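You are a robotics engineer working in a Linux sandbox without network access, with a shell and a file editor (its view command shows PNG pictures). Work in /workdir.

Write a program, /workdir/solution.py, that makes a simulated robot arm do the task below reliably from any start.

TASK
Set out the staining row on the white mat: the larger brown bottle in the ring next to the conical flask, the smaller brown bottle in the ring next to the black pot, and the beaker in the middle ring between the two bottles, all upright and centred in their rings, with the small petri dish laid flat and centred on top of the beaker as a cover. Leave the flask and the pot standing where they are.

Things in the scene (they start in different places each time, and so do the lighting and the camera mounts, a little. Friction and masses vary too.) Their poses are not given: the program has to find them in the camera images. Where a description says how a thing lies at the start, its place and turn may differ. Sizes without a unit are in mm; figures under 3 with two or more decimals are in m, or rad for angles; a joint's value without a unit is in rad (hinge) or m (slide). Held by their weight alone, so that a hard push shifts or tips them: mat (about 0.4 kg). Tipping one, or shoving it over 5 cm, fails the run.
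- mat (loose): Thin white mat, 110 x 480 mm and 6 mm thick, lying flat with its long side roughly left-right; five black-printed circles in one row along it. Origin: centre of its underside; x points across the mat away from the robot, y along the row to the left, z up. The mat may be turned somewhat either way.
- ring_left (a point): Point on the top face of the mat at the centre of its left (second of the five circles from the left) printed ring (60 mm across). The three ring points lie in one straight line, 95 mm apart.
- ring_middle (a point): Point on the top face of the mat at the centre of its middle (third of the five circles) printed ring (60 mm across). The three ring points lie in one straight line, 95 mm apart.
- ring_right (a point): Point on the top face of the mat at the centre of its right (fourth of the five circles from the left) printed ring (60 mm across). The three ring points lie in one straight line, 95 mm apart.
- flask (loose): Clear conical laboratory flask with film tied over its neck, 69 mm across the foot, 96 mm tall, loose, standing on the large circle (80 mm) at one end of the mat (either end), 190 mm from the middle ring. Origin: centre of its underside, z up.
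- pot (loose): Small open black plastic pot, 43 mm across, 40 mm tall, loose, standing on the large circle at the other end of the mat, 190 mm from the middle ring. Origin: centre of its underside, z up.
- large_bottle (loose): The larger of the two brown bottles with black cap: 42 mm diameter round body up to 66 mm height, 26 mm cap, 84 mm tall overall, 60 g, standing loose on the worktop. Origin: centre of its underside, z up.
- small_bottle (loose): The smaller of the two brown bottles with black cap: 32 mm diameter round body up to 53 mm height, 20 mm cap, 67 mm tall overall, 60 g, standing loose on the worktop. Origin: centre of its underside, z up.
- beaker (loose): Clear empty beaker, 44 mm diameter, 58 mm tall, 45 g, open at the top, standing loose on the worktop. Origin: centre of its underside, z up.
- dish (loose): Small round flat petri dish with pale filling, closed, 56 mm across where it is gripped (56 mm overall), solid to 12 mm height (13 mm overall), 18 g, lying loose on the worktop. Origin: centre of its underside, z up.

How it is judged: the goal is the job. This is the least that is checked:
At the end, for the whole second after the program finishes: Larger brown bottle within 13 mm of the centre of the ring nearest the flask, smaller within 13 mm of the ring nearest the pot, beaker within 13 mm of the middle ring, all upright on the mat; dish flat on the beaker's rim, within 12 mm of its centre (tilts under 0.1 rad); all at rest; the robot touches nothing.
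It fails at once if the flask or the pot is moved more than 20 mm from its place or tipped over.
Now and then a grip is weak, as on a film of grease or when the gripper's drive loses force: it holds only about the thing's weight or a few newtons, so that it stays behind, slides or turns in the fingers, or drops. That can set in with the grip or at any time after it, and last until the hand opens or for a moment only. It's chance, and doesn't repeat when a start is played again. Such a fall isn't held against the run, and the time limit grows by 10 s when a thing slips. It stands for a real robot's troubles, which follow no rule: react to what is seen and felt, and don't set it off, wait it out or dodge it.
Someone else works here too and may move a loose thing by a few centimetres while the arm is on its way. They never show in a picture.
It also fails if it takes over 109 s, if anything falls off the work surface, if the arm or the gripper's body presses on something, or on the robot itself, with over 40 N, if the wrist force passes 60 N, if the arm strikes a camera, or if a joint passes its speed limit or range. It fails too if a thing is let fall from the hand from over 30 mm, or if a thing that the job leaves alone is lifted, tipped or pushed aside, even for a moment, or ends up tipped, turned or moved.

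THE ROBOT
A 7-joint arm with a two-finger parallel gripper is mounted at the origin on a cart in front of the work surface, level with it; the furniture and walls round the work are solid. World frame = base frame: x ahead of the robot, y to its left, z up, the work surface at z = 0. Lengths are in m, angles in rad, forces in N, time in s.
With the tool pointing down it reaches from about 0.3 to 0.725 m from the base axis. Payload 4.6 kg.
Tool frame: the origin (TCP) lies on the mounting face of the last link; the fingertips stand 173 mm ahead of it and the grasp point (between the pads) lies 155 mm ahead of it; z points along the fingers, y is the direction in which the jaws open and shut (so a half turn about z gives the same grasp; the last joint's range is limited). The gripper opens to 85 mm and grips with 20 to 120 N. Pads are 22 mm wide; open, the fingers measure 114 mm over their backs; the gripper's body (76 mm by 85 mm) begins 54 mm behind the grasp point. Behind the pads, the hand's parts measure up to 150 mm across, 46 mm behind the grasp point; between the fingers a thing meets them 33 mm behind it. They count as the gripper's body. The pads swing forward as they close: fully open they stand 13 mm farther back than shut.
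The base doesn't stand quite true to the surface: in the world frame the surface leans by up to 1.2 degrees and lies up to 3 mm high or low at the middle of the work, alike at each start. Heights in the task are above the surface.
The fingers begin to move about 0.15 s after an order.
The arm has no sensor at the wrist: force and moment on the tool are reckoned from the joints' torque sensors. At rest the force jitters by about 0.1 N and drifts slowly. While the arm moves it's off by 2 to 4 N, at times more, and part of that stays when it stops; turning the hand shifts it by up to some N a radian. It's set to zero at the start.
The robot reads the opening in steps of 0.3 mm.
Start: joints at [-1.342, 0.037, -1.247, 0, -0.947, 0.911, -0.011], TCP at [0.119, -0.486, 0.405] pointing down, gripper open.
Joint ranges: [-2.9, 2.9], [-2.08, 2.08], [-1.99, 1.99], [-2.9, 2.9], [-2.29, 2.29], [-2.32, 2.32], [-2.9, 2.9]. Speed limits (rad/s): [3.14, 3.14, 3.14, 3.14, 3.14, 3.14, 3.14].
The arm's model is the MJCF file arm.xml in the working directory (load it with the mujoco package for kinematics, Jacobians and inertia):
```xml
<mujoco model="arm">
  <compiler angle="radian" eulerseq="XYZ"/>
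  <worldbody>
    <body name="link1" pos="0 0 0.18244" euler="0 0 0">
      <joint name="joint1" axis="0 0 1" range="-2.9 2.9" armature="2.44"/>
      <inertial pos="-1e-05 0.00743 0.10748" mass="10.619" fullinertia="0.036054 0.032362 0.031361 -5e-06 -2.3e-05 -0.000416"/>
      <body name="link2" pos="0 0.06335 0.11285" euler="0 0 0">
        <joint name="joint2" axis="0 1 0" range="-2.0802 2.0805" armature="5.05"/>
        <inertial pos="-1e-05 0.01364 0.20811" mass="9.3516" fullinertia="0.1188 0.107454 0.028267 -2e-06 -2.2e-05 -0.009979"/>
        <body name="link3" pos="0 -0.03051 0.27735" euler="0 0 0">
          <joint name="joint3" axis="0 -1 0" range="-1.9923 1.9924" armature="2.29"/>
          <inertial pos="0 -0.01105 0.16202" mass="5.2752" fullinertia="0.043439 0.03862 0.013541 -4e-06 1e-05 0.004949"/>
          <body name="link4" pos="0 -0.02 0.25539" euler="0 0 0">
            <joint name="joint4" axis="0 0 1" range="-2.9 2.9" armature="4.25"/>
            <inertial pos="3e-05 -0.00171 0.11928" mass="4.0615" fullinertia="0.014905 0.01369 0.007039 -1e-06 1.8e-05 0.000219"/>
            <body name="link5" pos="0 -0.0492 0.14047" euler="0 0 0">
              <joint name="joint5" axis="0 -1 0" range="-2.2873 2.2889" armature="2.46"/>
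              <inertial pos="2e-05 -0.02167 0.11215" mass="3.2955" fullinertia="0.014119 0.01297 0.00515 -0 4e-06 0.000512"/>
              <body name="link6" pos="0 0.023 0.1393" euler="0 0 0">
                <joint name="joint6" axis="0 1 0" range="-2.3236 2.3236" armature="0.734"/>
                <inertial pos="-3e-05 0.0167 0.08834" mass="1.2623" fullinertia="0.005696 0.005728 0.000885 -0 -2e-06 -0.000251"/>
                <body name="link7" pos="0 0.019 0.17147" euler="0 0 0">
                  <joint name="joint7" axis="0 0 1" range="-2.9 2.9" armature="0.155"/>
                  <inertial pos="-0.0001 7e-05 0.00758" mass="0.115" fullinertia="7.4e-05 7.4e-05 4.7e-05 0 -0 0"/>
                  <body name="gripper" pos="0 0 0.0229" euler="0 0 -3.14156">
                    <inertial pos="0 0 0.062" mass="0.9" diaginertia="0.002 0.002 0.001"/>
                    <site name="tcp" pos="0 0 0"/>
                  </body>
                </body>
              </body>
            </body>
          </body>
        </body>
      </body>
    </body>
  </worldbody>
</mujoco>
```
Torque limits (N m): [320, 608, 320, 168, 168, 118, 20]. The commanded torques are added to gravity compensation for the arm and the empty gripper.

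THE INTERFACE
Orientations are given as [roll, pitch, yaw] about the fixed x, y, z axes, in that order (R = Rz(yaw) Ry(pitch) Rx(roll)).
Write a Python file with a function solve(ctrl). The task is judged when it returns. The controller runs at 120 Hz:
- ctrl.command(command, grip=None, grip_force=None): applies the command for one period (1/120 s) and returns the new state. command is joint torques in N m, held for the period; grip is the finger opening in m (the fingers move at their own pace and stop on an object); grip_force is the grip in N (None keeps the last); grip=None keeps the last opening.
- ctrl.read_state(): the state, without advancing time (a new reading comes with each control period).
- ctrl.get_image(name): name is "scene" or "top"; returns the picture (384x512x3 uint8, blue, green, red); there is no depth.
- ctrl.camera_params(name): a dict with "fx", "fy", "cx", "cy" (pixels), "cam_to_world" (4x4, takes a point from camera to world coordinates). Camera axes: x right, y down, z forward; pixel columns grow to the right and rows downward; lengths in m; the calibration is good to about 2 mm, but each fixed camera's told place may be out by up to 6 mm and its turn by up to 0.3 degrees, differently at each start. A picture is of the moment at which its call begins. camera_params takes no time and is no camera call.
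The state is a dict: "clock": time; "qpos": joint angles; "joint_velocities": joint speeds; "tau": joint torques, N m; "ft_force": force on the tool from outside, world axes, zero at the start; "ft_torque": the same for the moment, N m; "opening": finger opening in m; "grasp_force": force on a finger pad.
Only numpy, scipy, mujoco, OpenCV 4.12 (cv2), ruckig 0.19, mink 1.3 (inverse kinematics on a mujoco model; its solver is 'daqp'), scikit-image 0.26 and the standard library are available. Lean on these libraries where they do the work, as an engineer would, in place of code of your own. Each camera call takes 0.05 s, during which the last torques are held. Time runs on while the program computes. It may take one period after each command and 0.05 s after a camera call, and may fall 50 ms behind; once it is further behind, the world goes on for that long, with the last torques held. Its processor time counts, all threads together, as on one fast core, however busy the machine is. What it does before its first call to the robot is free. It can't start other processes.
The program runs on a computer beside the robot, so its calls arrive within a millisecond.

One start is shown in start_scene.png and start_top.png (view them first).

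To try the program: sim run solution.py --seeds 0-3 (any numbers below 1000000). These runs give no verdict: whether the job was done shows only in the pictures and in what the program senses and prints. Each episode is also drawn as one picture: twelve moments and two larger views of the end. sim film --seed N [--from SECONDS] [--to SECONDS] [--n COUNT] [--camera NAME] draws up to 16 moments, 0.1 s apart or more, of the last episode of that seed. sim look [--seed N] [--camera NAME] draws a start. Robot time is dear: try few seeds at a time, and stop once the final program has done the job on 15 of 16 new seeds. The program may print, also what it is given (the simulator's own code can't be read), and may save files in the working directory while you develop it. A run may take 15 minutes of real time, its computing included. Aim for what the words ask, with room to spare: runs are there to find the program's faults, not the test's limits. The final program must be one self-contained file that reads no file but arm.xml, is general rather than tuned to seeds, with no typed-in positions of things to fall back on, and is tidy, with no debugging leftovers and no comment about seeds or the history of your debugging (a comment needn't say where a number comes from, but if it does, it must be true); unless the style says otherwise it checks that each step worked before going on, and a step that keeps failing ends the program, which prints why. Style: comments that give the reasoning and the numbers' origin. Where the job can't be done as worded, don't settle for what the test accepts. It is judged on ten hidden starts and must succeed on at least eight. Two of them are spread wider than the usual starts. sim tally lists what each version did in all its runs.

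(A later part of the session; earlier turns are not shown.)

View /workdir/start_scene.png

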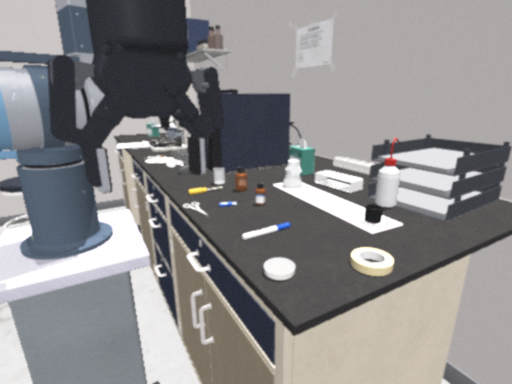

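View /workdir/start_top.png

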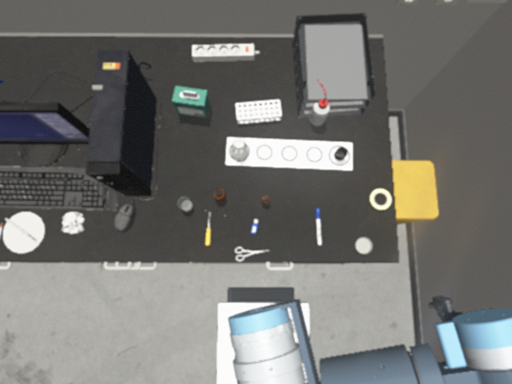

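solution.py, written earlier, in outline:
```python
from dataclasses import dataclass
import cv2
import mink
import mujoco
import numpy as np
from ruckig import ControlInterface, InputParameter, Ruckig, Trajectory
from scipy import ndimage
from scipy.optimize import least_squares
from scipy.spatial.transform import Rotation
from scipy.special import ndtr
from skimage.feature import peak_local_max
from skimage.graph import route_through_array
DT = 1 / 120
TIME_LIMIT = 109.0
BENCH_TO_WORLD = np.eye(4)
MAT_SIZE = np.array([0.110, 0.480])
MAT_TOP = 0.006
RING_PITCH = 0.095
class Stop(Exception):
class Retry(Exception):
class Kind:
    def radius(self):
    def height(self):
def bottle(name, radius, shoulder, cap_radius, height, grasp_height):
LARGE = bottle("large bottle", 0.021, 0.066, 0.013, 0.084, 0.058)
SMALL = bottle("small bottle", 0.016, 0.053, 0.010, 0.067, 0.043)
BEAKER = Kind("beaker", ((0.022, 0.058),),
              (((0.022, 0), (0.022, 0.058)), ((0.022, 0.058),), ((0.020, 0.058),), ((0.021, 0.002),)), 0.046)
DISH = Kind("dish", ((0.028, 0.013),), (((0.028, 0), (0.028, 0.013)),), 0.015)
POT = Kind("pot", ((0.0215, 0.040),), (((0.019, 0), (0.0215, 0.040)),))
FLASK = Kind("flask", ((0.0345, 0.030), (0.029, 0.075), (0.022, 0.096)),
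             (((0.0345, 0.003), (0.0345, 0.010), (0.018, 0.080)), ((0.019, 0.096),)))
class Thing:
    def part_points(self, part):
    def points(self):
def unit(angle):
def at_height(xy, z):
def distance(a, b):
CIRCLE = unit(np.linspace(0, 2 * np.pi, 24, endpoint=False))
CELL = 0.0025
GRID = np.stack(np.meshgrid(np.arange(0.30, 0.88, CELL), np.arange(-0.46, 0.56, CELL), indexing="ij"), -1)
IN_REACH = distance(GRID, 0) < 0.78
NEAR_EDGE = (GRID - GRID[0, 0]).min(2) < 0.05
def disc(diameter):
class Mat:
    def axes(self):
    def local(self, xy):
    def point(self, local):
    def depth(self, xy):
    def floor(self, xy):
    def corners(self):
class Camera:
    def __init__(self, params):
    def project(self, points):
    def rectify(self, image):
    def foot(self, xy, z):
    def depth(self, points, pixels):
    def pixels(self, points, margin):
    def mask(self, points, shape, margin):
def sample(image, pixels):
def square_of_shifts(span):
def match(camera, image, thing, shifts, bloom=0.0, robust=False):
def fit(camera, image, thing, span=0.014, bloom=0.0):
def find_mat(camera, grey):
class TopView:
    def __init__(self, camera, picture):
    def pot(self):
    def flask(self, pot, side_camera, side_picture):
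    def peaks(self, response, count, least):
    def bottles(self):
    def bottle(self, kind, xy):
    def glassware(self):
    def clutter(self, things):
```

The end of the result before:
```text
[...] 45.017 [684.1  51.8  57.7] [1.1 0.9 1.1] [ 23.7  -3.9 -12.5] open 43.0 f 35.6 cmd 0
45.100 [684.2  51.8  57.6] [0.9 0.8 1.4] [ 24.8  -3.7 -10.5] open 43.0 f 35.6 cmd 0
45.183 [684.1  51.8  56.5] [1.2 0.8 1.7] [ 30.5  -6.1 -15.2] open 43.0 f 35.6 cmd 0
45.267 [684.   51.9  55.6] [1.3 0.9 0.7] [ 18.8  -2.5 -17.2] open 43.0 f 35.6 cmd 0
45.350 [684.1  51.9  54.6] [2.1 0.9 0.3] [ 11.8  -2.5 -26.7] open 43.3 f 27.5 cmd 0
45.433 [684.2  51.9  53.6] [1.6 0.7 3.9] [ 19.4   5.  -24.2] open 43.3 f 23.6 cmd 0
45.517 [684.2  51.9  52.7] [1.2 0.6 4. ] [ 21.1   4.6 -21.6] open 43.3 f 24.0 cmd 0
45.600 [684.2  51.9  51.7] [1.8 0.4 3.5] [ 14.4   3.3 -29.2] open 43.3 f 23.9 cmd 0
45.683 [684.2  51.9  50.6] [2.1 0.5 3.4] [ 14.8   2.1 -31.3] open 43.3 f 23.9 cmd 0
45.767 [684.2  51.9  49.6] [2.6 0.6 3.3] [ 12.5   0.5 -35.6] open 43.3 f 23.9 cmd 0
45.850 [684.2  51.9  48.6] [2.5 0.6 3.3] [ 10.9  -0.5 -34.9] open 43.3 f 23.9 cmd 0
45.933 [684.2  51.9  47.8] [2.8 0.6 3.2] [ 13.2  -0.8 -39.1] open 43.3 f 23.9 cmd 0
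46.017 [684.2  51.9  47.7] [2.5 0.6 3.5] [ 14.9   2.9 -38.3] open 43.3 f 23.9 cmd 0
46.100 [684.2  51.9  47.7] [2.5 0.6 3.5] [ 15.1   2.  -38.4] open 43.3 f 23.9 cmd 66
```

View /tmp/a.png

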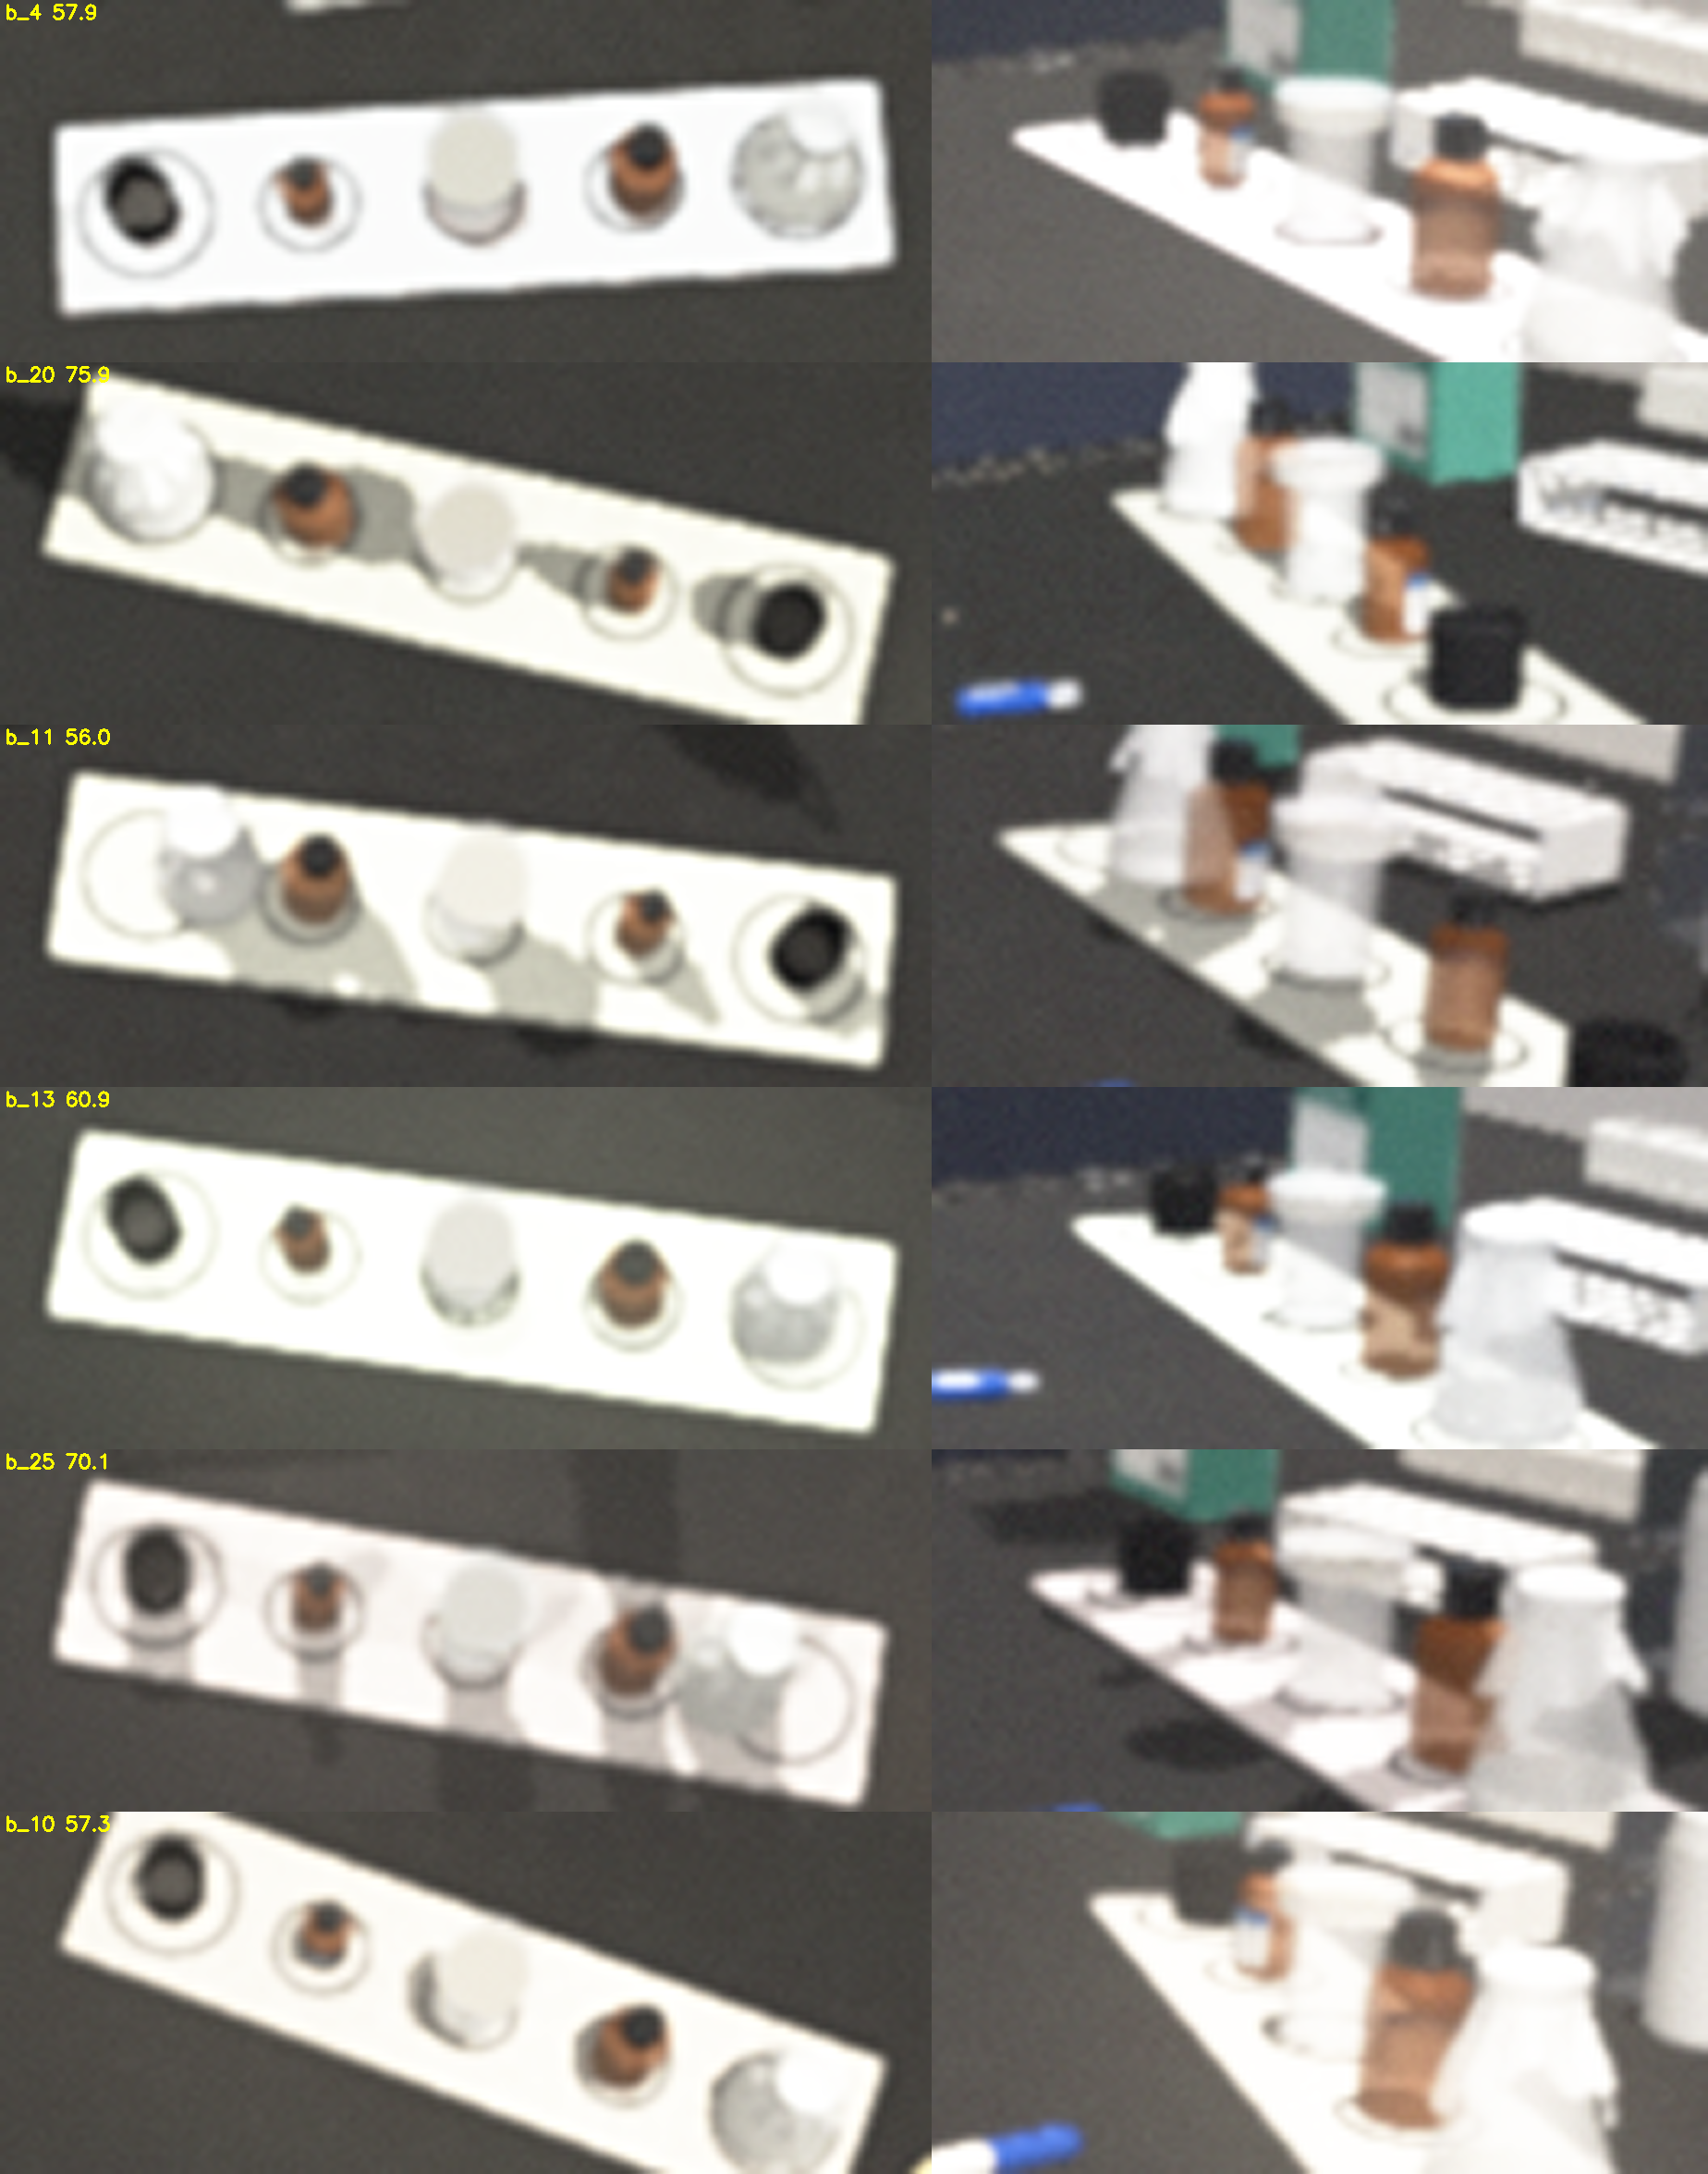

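```bash
cd /workdir; cat > /tmp/rp.py <<'E'
import sys,pickle; sys.path.insert(0,'/workdir')
from solution import *
def load(f):
    d=pickle.load(open(f'/workdir/runs/{f}.pkl','rb')); L=d['log']; out=[]
    ims=d['ims']
    for i,x in enumerate(ims):
        if x[1]=='top':
            q=L[min(np.searchsorted(L[:,0],x[0]),len(L)-1)][1]
            out.append(dict(t=x[0],top=x[2],side=ims[i+1][2],parked=q<-1.0))
    return Camera(d['top_p']),Camera(d['scene_p']),out
E
cat > /tmp/t.py <<'E'
from rp import *
rows=[]
for f in 'a_23 b_4 b_20 b_11 b_13 b_25 b_10'.split():
    top,side,P=load(f); P=[p for p in P if p['parked']]
    m=TopView(top,P[-1]['top']).mat
    c=top.project(np.r_[m.centre,0.03]).astype(int); c2=side.project(np.r_[m.centre,0.04]).astype(int)
    def crop(im,c): return cv2.resize(im[c[1]-20:c[1]+20,c[0]-20:c[0]+20],None,fx=6,fy=6,interpolation=cv2.INTER_CUBIC)
    def df(a,b,k): return np.clip(128+k*(a.astype(float)-b),0,255).astype('u1')
    r=[]
    for a,b in ((P[-2],P[-3]),(P[-1],P[-2])):
        r+=[crop(a['top'],c),crop(df(a['top'],b['top'],3),c),crop(a['side'],c2),crop(df(a['side'],b['side'],1),c2)]
    rows.append(np.hstack(r))
cv2.imwrite('/tmp/a.png',np.vstack(rows))
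E
cd /tmp; python3 t.py
cat > /tmp/t2.py <<'E'
from rp import *
def lk(cam,b,a,thing,others):
    red=thing.kind in(LARGE,SMALL)
    def F(p):
        p=p.astype('f4')
        if red: return np.clip(p@np.float32([.4,-1.4,1]),0,None)
        g=np.log(p.mean(2)); return np.clip(g-cv2.GaussianBlur(g,(0,0),2.5),-.12,.12)
    pixels=cam.pixels(thing.points(),4); n=len(pixels)
    for o in others:
        if distance(o.xy,cam.position[:2])<distance(thing.xy,cam.position[:2]) : pixels=pixels[cam.depth(o.points(),pixels)<-2]
    if len(pixels)<.4*n: return (0,0)
    sh=np.mgrid[-6:7,-6:7].reshape(2,-1).T/2
    def pat(im,s):
        x=sample(im,pixels+s[:,None]); x=x-x.mean(1,keepdims=True); return x/np.linalg.norm(x,axis=1,keepdims=True)
    ag=pat(F(a),sh)@pat(F(b),np.zeros((1,2)))[0]
    return ag[len(sh)//2],np.linalg.norm(sh[ag.argmax()])
for f in 'b_4 b_20 b_11 b_13 b_25 b_10'.split():
    top,side,P=load(f); print(f)
    for i,p in enumerate(P):
        if p['parked'] and i+1<len(P):
            v=TopView(top,p['top']); th=[*v.bottles(),*v.glassware().values()]; q=P[i+1]
            print('  %.1f'%q['t'],*['%s(%d) T %.2f/%.1f S %.2f/%.1f [gone S %.2f] |'%(t.kind.name[:3],t.z>0,*lk(top,p['top'],q['top'],t,[]),*lk(side,p['side'],q['side'],t,[o for o in th if o is not t]),lk(side,p['side'],P[-1]['side'],t,[o for o in th if o is not t])[0]) for t in th if t.z==0 or i<5])
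E
python3 t2.py
```

View /tmp/a.png

```text
b_4
  2.5 lar(0) T 0.99/0.0 S 0.99/0.0 [gone S -0.01] | sma(0) T 0.02/2.9 S 0.98/0.0 [gone S 0.06] | dis(0) T 0.13/1.6 S 0.97/0.0 [gone S 0.25] | bea(0) T 0.98/0.0 S 0.99/0.0 [gone S 0.28] |
  14.2 lar(0) T 0.99/0.0 S 0.99/0.0 [gone S -0.01] | sma(1) T -0.11/3.9 S 0.94/0.0 [gone S 0.65] | dis(0) T 0.97/0.0 S 0.98/0.0 [gone S 0.24] | bea(0) T 0.98/0.0 S 0.99/0.0 [gone S 0.27] |
  23.6 lar(0) T nan/3.2 S 0.99/0.0 [gone S -0.01] | sma(1) T 1.00/0.0 S -0.05/3.0 [gone S 0.99] | dis(0) T 1.00/0.0 S 0.94/0.5 [gone S 0.25] | bea(0) T 0.98/0.0 S 0.99/0.0 [gone S 0.27] |
  36.3 dis(0) T 1.00/0.0 S 1.00/0.0 [gone S 0.24] | bea(0) T 0.35/1.1 S 0.96/0.0 [gone S 0.28] |
  49.2 dis(0) T -0.21/3.4 S 0.97/0.0 [gone S 0.24] |
b_20
  2.2 lar(0) T 0.01/4.2 S 0.15/3.0 [gone S 0.10] | sma(0) T nan/4.2 S 0.99/0.0 [gone S -0.02] | dis(0) T 0.98/0.0 S 0.96/0.0 [gone S -0.28] | bea(0) T 0.97/0.0 S 0.97/0.0 [gone S 0.17] |
  14.6 lar(0) T nan/4.2 S 0.99/0.0 [gone S 0.03] | sma(1) T nan/4.2 S 0.99/0.0 [gone S 0.89] | dis(0) T 0.95/0.0 S 0.96/0.0 [gone S -0.22] | bea(0) T 0.61/0.7 S 0.95/0.0 [gone S 0.27] |
  24.0 lar(0) T nan/4.2 S 0.99/0.0 [gone S 0.03] | sma(1) T 0.99/0.0 S 0.99/0.0 [gone S 0.99] | dis(0) T 0.95/0.0 S 0.96/0.0 [gone S -0.22] | bea(0) T 0.94/0.0 S 0.93/0.5 [gone S 0.28] |
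  32.3 lar(0) T nan/4.2 S 0.99/0.0 [gone S 0.03] | dis(0) T 0.96/0.0 S 0.96/0.0 [gone S -0.22] | bea(0) T 0.92/0.0 S 0.92/0.5 [gone S 0.28] |
  45.0 dis(0) T 0.96/0.0 S 0.95/0.0 [gone S -0.23] | bea(0) T 0.35/0.7 S 0.95/0.0 [gone S 0.27] |
  55.1 dis(0) T 0.96/0.0 S 0.94/0.0 [gone S -0.23] | bea(0) T -0.02/3.9 S 0.96/0.0 [gone S 0.28] |
  66.3 dis(0) T 0.46/0.5 S 0.95/0.5 [gone S -0.23] |
b_11
  2.2 lar(0) T 0.99/0.0 S 0.98/0.0 [gone S -0.01] | sma(0) T -0.06/3.2 S 0.98/0.0 [gone S -0.01] | dis(0) T 1.00/0.0 S 0.99/0.0 [gone S -0.09] | bea(0) T 0.99/0.0 S 0.99/0.0 [gone S 0.21] |
  13.8 lar(0) T 0.99/0.0 S 0.98/0.0 [gone S 0.00] | sma(1) T -0.07/4.2 S 0.99/0.0 [gone S 0.54] | dis(0) T 1.00/0.0 S 0.99/0.0 [gone S -0.08] | bea(0) T 0.98/0.0 S 0.99/0.0 [gone S 0.21] |
  23.5 lar(0) T -0.09/3.0 S 0.98/0.0 [gone S -0.01] | sma(1) T 1.00/0.0 S 0.99/0.0 [gone S 0.99] | dis(0) T 1.00/0.0 S 0.99/0.0 [gone S -0.08] | bea(0) T 0.90/0.0 S 0.97/0.0 [gone S 0.21] |
  34.4 dis(0) T 1.00/0.0 S 0.99/0.0 [gone S -0.09] | bea(0) T -0.47/3.4 S 0.98/0.0 [gone S 0.19] |
  45.1 dis(0) T 0.43/0.5 S 0.97/0.0 [gone S -0.08] |
b_13
  2.5 lar(0) T 0.22/1.1 S 0.64/3.2 [gone S -0.05] | sma(0) T nan/4.2 S 0.92/0.0 [gone S 0.08] | dis(0) T 1.00/0.0 S 0.99/0.0 [gone S 0.30] | bea(0) T 0.99/0.0 S 0.99/0.0 [gone S 0.41] |
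  6.5 lar(0) T 0.99/0.0 S 0.98/0.0 [gone S -0.15] | sma(0) T nan/4.2 S 0.97/0.0 [gone S 0.04] | dis(0) T 1.00/0.0 S 1.00/0.0 [gone S 0.29] | bea(0) T 0.99/0.0 S 0.99/0.0 [gone S 0.41] |
  18.2 lar(0) T 0.99/0.0 S 0.99/0.0 [gone S -0.04] | sma(1) T 0.16/3.0 S 0.99/0.0 [gone S 0.84] | dis(0) T 1.00/0.0 S 0.98/0.0 [gone S 0.29] | bea(0) T 0.99/0.0 S 0.99/0.0 [gone S 0.40] |
  27.7 lar(0) T 0.06/0.7 S 0.99/0.0 [gone S -0.05] | dis(0) T 1.00/0.0 S 1.00/0.0 [gone S 0.30] | bea(0) T 0.11/2.9 S 0.99/0.0 [gone S 0.40] |
  38.7 dis(0) T 1.00/0.0 S 1.00/0.0 [gone S 0.29] | bea(0) T -0.11/3.6 S 0.93/0.0 [gone S 0.41] |
  51.5 dis(0) T 0.11/3.4 S 0.93/0.0 [gone S 0.29] |
b_25
  2.5 lar(0) T 0.98/0.0 S 0.98/0.0 [gone S -0.08] | sma(0) T nan/4.2 S 0.98/0.0 [gone S 0.01] | bea(0) T 0.98/0.0 S 0.96/0.0 [gone S 0.29] | dis(0) T 0.49/0.0 S 0.97/0.0 [gone S 0.16] |
  10.6 lar(0) T 0.98/0.0 S 0.98/0.0 [gone S -0.08] | sma(0) T nan/4.2 S 0.98/0.0 [gone S -0.00] | bea(0) T 0.99/0.0 S 0.97/0.0 [gone S 0.30] | dis(0) T 0.46/0.0 S 0.97/0.0 [gone S 0.12] |
  22.1 lar(0) T 0.98/0.0 S 0.98/0.0 [gone S -0.08] | sma(1) T -0.04/3.2 S 0.99/0.0 [gone S 0.80] | bea(0) T 0.99/0.0 S 0.97/0.0 [gone S 0.29] | dis(0) T 1.00/0.0 S 0.99/0.0 [gone S 0.07] |
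  31.6 lar(0) T 0.01/3.5 S 0.98/0.0 [gone S -0.08] | bea(0) T -0.05/3.6 S 0.97/0.0 [gone S 0.30] | dis(0) T 1.00/0.0 S 0.99/0.0 [gone S 0.08] |
  42.3 bea(0) T 0.20/2.7 S 0.99/0.0 [gone S 0.39] | dis(0) T 1.00/0.0 S 0.99/0.0 [gone S 0.07] |
  49.3 dis(0) T 1.00/0.0 S 0.99/0.0 [gone S 0.07] | bea(0) T 0.21/2.9 S 0.98/0.0 [gone S 0.40] |
  60.7 dis(0) T 0.44/0.5 S 0.98/0.0 [gone S 0.07] |
b_10
  2.2 lar(0) T 0.99/0.0 S 0.99/0.0 [gone S 0.12] | sma(0) T -0.01/3.5 S 0.99/0.0 [gone S 0.02] | dis(0) T 1.00/0.0 S 1.00/0.0 [gone S 0.49] | bea(0) T 0.97/0.0 S 0.97/0.0 [gone S 0.29] |
  13.7 lar(0) T 0.99/0.0 S 0.99/0.0 [gone S 0.12] | sma(1) T -0.07/3.9 S 0.97/0.0 [gone S 0.86] | dis(0) T 1.00/0.0 S 1.00/0.0 [gone S 0.50] | bea(0) T 0.96/0.0 S 0.98/0.0 [gone S 0.29] |
  23.0 lar(0) T nan/1.0 S 0.99/0.0 [gone S 0.12] | sma(1) T 0.99/0.0 S 0.99/0.0 [gone S 0.86] | dis(0) T 1.00/0.0 S 1.00/0.0 [gone S 0.49] | bea(0) T 0.99/0.0 S 0.99/0.0 [gone S 0.29] |
  34.8 dis(0) T 1.00/0.0 S 0.98/0.0 [gone S 0.49] | bea(0) T -0.09/4.2 S 0.98/0.0 [gone S 0.28] |
  46.8 dis(0) T 0.35/0.5 S 0.98/0.0 [gone S 0.53] |
/tmp/t2.py:14: RuntimeWarning: invalid value encountered in divide
  x=sample(im,pixels+s[:,None]); x=x-x.mean(1,keepdims=True); return x/np.linalg.norm(x,axis=1,keepdims=True)
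```

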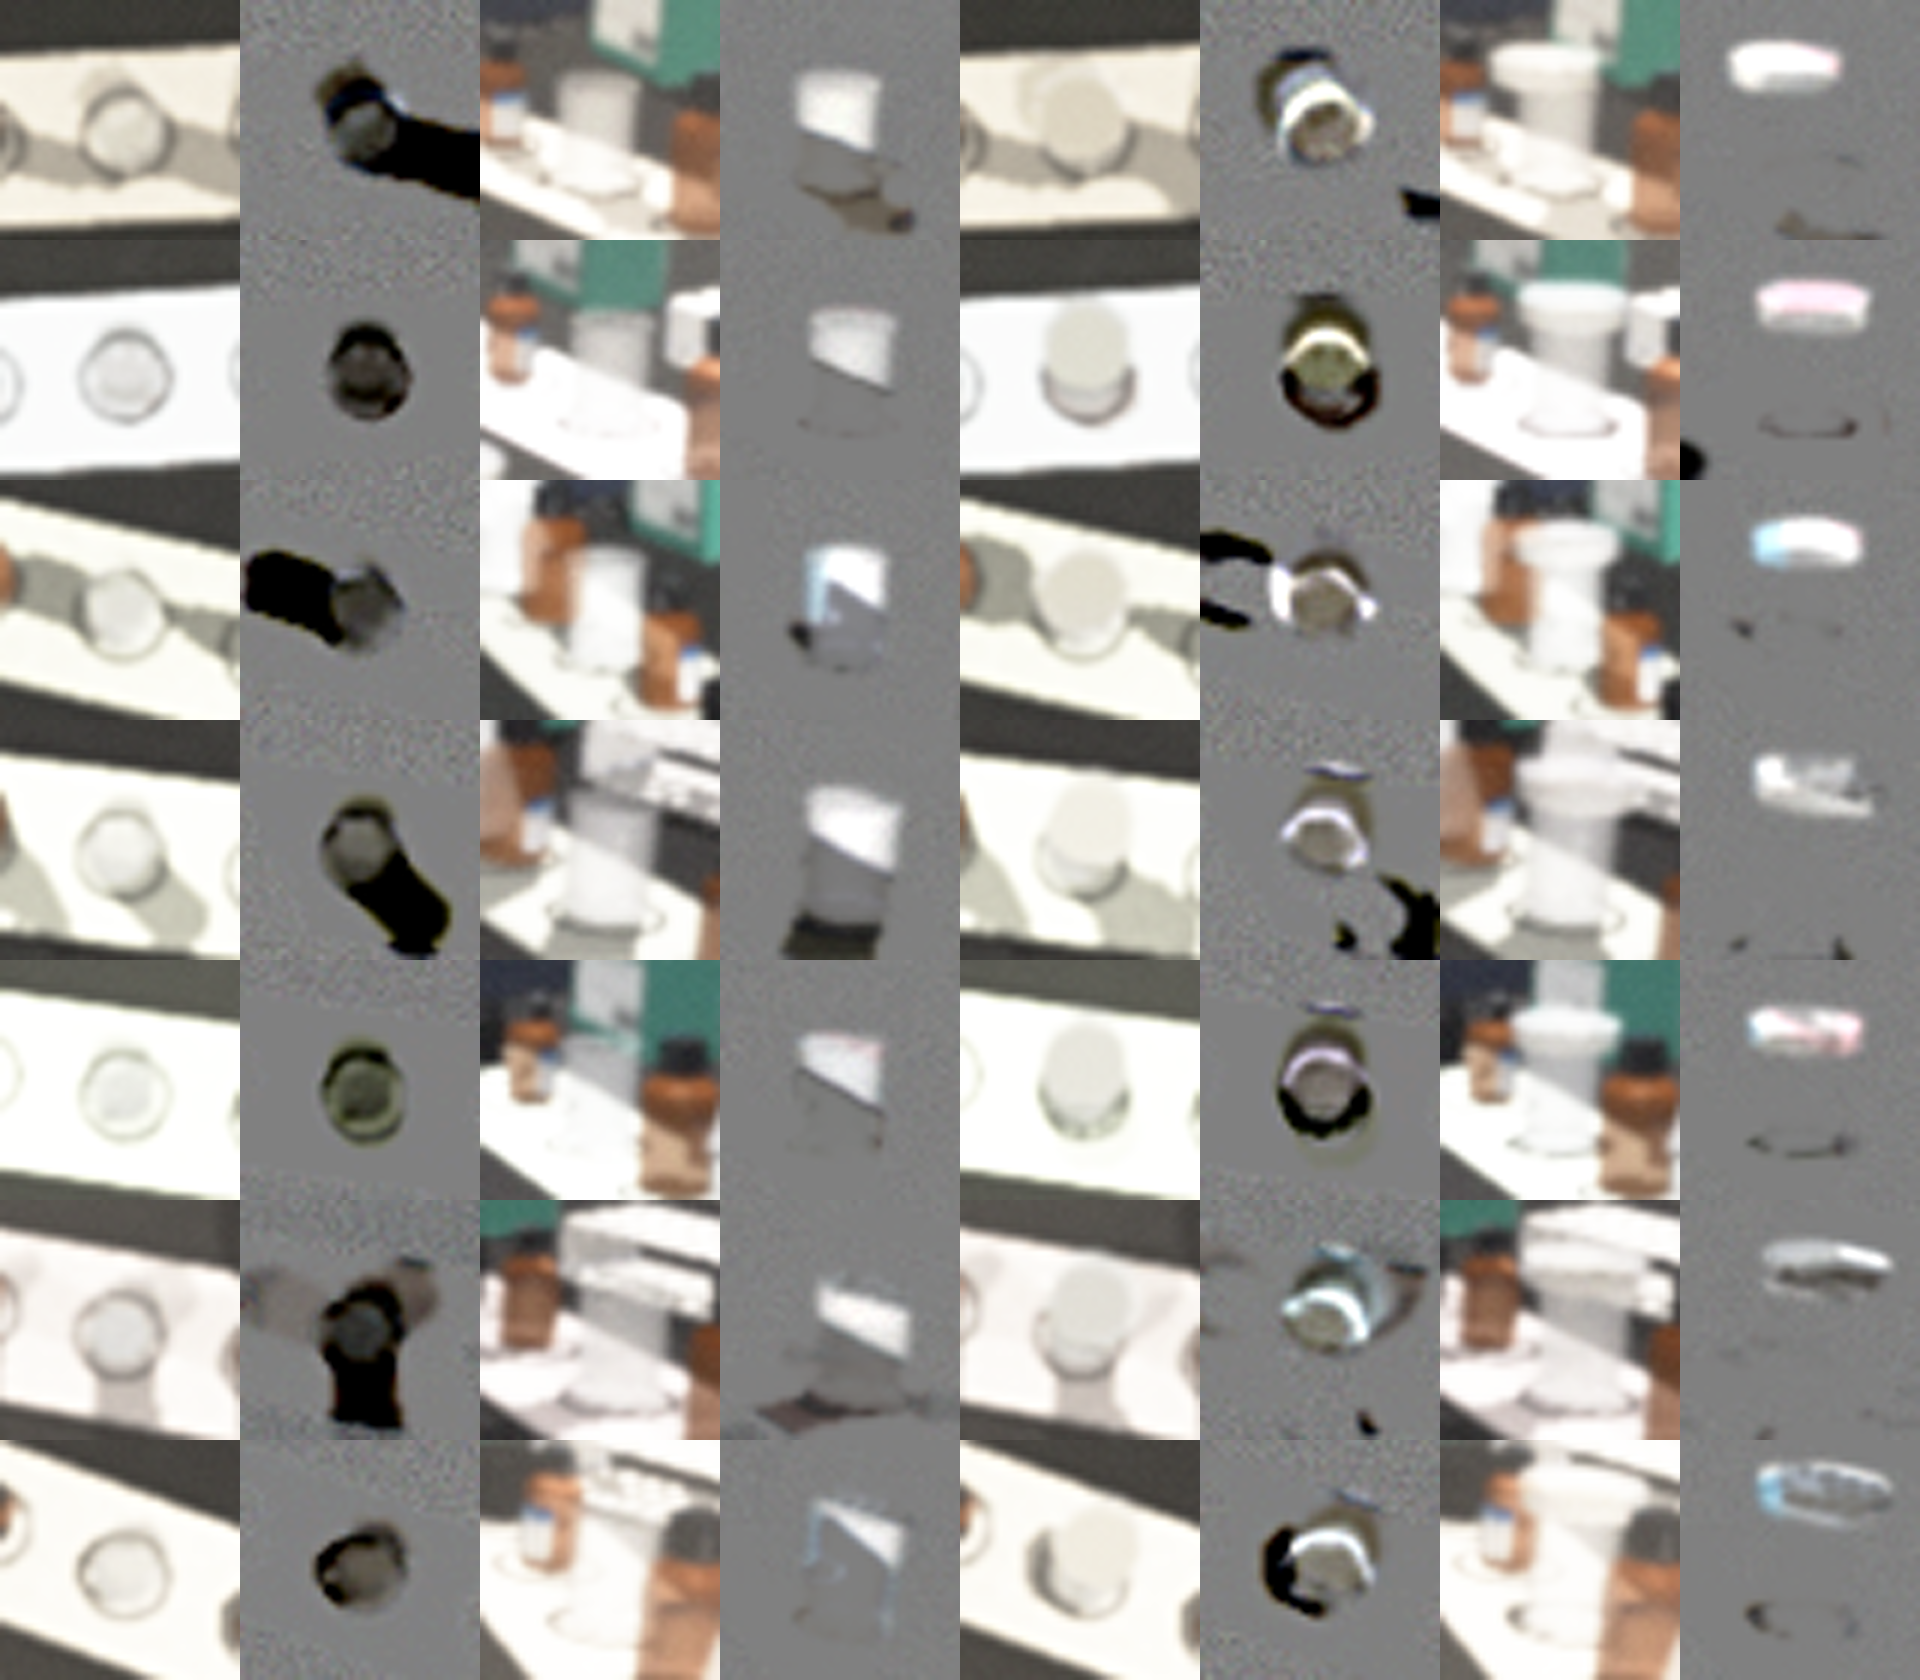

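```bash
cd /tmp; cat > t.py <<'E'
from rp import *
import time
np.set_printoptions(precision=1,suppress=True)
def flat(v,kind,xy,z,r):
    inner=np.vstack([CIRCLE[::k]*q for q,k in ((r-.007,1),(r-.011,2),(r*.3,4))]); outer=np.vstack([CIRCLE*(r+.002),CIRCLE*(r+.006)])
    white=np.percentile(v.grey[v.mat_mask],70)
    for span in (.06,.003):
        c=xy+square_of_shifts(span)*1 if span<.01 else xy+np.mgrid[-20:21,-20:21].reshape(2,-1).T*.003
        I=sample(v.picture,v.camera.project(at_height(c[:,None]+inner,z))); O=sample(v.picture,v.camera.project(at_height(c[:,None]+outer,z)))
        mu=np.median(I,1,keepdims=True) if span<.01 else I.mean(1,keepdims=True)
        d=lambda X: np.clip(np.abs(X-mu).max(2)/14,0,1).mean(1)
        s=(d(O)-d(I))*((mu.mean((1,2))<white-5)&(mu.mean((1,2))>130))
        xy=c[s.argmax()]
    return xy,s.max(),mu[s.argmax()].mean(),white
for f in 'a_23 b_4 b_20 b_11 b_13 b_25 b_10'.split():
    top,side,P=load(f); P=[p for p in P if p['parked']]
    print(f)
    for k,n in ((-3,'empty'),(-2,'beaker'),(-1,'dish')):
        v=TopView(top,P[k]['top']); t=time.time()
        o=[flat(v,BEAKER,v.mat.centre,.008,.021),flat(v,DISH,v.mat.centre,.075,.028)]
        print('  ',n,*['%s %.2f %.0f/%.0f |'%(v.mat.local(a[0])*1000,*a[1:]) for a in o],round(time.time()-t,3))
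E
python3 t.py
```

```text
a_23
   empty [-11.8  44. ] 0.59 171/235 | [ 0.5 48.1] 0.00 237/235 | 0.098
   beaker [-17.6 -48.9] 0.74 170/228 | [-35.  -53.6] 0.49 171/228 | 0.052
   dish [-16.6 -48.9] 0.68 171/225 | [-10.8   3.8] 0.85 209/225 | 0.064
b_4
   empty [-45.3  17.3] 0.00 251/251 | [  6.8 -50.9] 0.00 251/251 | 0.044
   beaker [ 6.1 -3.9] 0.47 226/251 | [-24.1   7.6] 0.47 223/251 | 0.048
   dish [26.1 -3.6] 0.57 218/251 | [-2. -1.] 0.87 219/251 | 0.049
b_20
   empty [  3.9 -63. ] 0.38 153/249 | [ 9.8 45.9] 0.00 249/249 | 0.048
   beaker [ 7.2 48.3] 0.78 152/248 | [-22.2  -9.9] 0.42 224/248 | 0.047
   dish [19.1  1.8] 0.64 218/248 | [-1.9 -0.5] 0.77 219/248 | 0.048
b_11
   empty [-31.4  52.7] 0.62 199/253 | [-55.   56.9] 0.38 199/253 | 0.042
   beaker [-32.8 -38.1] 0.83 195/252 | [-12.3  10.6] 0.40 233/252 | 0.046
   dish [-32.7 -39.1] 0.63 197/252 | [0.9 1.1] 0.86 238/252 | 0.041
b_13
   empty [ 39.7 -54. ] 0.00 254/255 | [ 9.1 53.3] 0.00 255/255 | 0.043
   beaker [1.  0.2] 0.50 233/255 | [-24.3 -12.3] 0.50 236/255 | 0.045
   dish [27.9  2.8] 0.56 228/255 | [-2.6 -2.5] 0.90 229/255 | 0.042
b_25
   empty [34.3 68.5] 0.41 240/246 | [-11.9 -38.4] 0.00 244/246 | 0.042
   beaker [ 1.1 -0.8] 0.84 223/242 | [-21.   16.8] 0.37 223/242 | 0.043
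   dish [27.4 -6.6] 0.59 221/240 | [-3.1  0.5] 0.73 222/240 | 0.041
b_10
   empty [31.2 65.2] 0.00 250/250 | [-10.3  47.7] 0.00 249/250 | 0.043
   beaker [-1.5 -1.7] 0.67 236/250 | [-24.2  -6.9] 0.46 229/250 | 0.041
   dish [27.8 -6.8] 0.52 234/250 | [-2.9 -3.4] 0.82 234/250 | 0.042
```

```bash
cd /tmp; cat > t.py <<'E'
from rp import *
import time
np.set_printoptions(precision=1,suppress=True)
def flat(v,before,kind,xy,z0,z,r,w):
    inner=np.vstack([CIRCLE[::k]*q for q,k in ((r-.007,1),(r-.011,2),(r*.3,4))]); outer=np.vstack([CIRCLE*(r+.002),CIRCLE*(r+.006)])
    white=np.percentile(v.grey[v.mat_mask],70)
    ch=np.clip(np.abs(v.picture-before).max(2)/12,0,1)
    for span in (.06,.003):
        c=xy+square_of_shifts(span)*1 if span<.01 else xy+np.mgrid[-20:21,-20:21].reshape(2,-1).T*.003
        I=sample(v.picture,v.camera.project(at_height(c[:,None]+inner,z))); O=sample(v.picture,v.camera.project(at_height(c[:,None]+outer,z)))
        mu=I.mean(1,keepdims=True)
        d=lambda X: np.clip(np.abs(X-mu).max(2)/14,0,1).mean(1)
        s=(d(O)-d(I))
        if w:
            t=Thing(kind,xy,z0); px=v.camera.pixels(t.points(),3.5); dp=v.camera.depth(t.points(),px)
            mv=v.camera.project(at_height(c,z0+.03))-v.camera.project(np.r_[xy,z0+.03])
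            S=sample(ch,px+mv[:,None]); s=s*w+(S[:,dp>0].mean(1)-.8*S[:,dp<-1].mean(1))
        dk=white-mu.mean((1,2)); s=s*((dk>5)&(dk<45))
        xy=c[s.argmax()]
    return xy,s.max(),mu[s.argmax()].mean(),white
for f in 'a_23 b_4 b_20 b_11 b_13 b_25 b_10'.split():
    top,side,P=load(f); P=[p for p in P if p['parked']]
    print(f)
    for k,n in ((-3,'empty'),(-2,'beaker'),(-1,'dish')):
        v=TopView(top,P[k]['top']); t=time.time(); b=P[k-1]['top']
        o=[flat(v,b,BEAKER,v.mat.centre,.006,.008,.021,w) for w in (1,.5)]+[flat(v,b,DISH,v.mat.centre,.064,.071,.028,w) for w in (0,1)]
        print('  ',n,*['%s %.2f %.0f/%.0f |'%(v.mat.local(a[0])*1000,*a[1:]) for a in o],round(time.time()-t,3))
E
python3 t.py
```

```text
a_23
   empty [ 36.5 -62.8] 0.28 230/235 | [ 36.5 -62.8] 0.17 230/235 | [ 11.6 -47. ] 0.23 229/235 | [  6.5 -61.6] 0.22 210/235 | 0.288
   beaker [3.2 2.8] 1.19 217/228 | [3.2 2.8] 0.90 217/228 | [-14.8   3.1] 0.20 196/228 | [-4.7  4.4] 0.80 198/228 | 0.202
   dish [17.7  8.7] 0.95 209/225 | [17.  12.8] 0.73 210/225 | [-9.8  3.7] 0.85 209/225 | [-9.8  3.7] 1.34 209/225 | 0.21
b_4
   empty [-42.3  19.3] 0.18 244/251 | [ 41.4 -23.3] 0.12 246/251 | [ 10.8 -50.8] 0.27 246/251 | [-18.9  53.7] 0.20 246/251 | 0.318
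   beaker [-5.  -2.1] 1.23 221/251 | [-5.  -1.1] 1.08 221/251 | [-21.    0.7] 0.45 221/251 | [-20.    0.7] 1.26 221/251 | 0.197
   dish [14.   0.2] 1.15 218/251 | [16.   0.3] 0.87 218/251 | [ 0. -1.] 0.86 219/251 | [ 0. -1.] 1.49 219/251 | 0.205
b_20
   empty [ 41.7 -29.5] 0.25 243/249 | [ 2.7 65.7] 0.24 211/249 | [13.9 50.1] 0.25 244/249 | [-11.4  60.1] 0.23 204/249 | 0.215
   beaker [0.5 2.2] 1.28 227/248 | [-0.5  1.9] 0.94 227/248 | [-21.3  -9.6] 0.36 221/248 | [-18.1  -5.7] 0.92 222/248 | 0.208
   dish [16.3 -3. ] 1.09 218/248 | [13.4 -3.8] 0.84 219/248 | [-1.  -0.2] 0.77 220/248 | [-1.  -0.2] 1.43 220/248 | 0.192
b_11
   empty [-36.4  44. ] 0.55 208/253 | [-36.4  44. ] 0.47 208/253 | [12.6 46.8] 0.19 247/253 | [-49.   56.7] 0.68 208/253 | 0.208
   beaker [1.9 1.2] 1.22 237/252 | [1.9 1.2] 0.96 237/252 | [-9.3 11. ] 0.39 232/252 | [-9.3 11. ] 1.00 232/252 | 0.198
   dish [13.5 -3.4] 1.10 237/252 | [13.5 -3.4] 0.87 237/252 | [2.  0.2] 0.86 238/252 | [2.  0.2] 1.50 238/252 | 0.207
b_13
   empty [-13.  -66.2] 0.21 238/255 | [-13.  -66.2] 0.16 238/255 | [ 13.5 -43.3] 0.21 249/255 | [13.5 63.2] 0.17 246/255 | 0.191
   beaker [-3.5  2.4] 1.28 233/255 | [-5.1  0.1] 1.07 234/255 | [-22.3 -12. ] 0.47 235/255 | [-21.3  -5.7] 1.25 239/255 | 0.195
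   dish [25.1  1.3] 1.06 228/255 | [25.3  0.3] 0.79 228/255 | [-0.6 -2.1] 0.90 229/255 | [-0.6 -2.1] 1.34 229/255 | 0.196
b_25
   empty [35.3 68.6] 0.43 239/246 | [35.3 68.6] 0.22 239/246 | [  1.2 -44.4] 0.42 241/246 | [  1.2 -44.4] 0.40 241/246 | 0.207
   beaker [ 1.1 -0.8] 1.31 223/242 | [ 0.2 -1. ] 0.90 223/242 | [-8.5 14.8] 0.31 222/242 | [-17.2   6.3] 0.78 208/242 | 0.194
   dish [13.   1.1] 0.93 221/240 | [13.   1.1] 0.72 221/240 | [-2.1  0.7] 0.73 222/240 | [-2.1  0.7] 1.28 222/240 | 0.185
b_10
   empty [-24.9 -77.7] 0.40 213/250 | [-22.1 -76.5] 0.35 205/250 | [11.7 47.2] 0.23 244/250 | [11.7 47.2] 0.23 244/250 | 0.206
   beaker [0.5 1.3] 1.42 233/250 | [-0.4  0.9] 1.11 233/250 | [-22.9  -7.4] 0.47 228/250 | [-22.1  -1.7] 1.09 229/250 | 0.194
   dish [27.8 -6.8] 0.95 234/250 | [23.7 -7.4] 0.71 234/250 | [-1.1 -2.6] 0.82 234/250 | [-1.1 -2.6] 1.24 234/250 | 0.221
```

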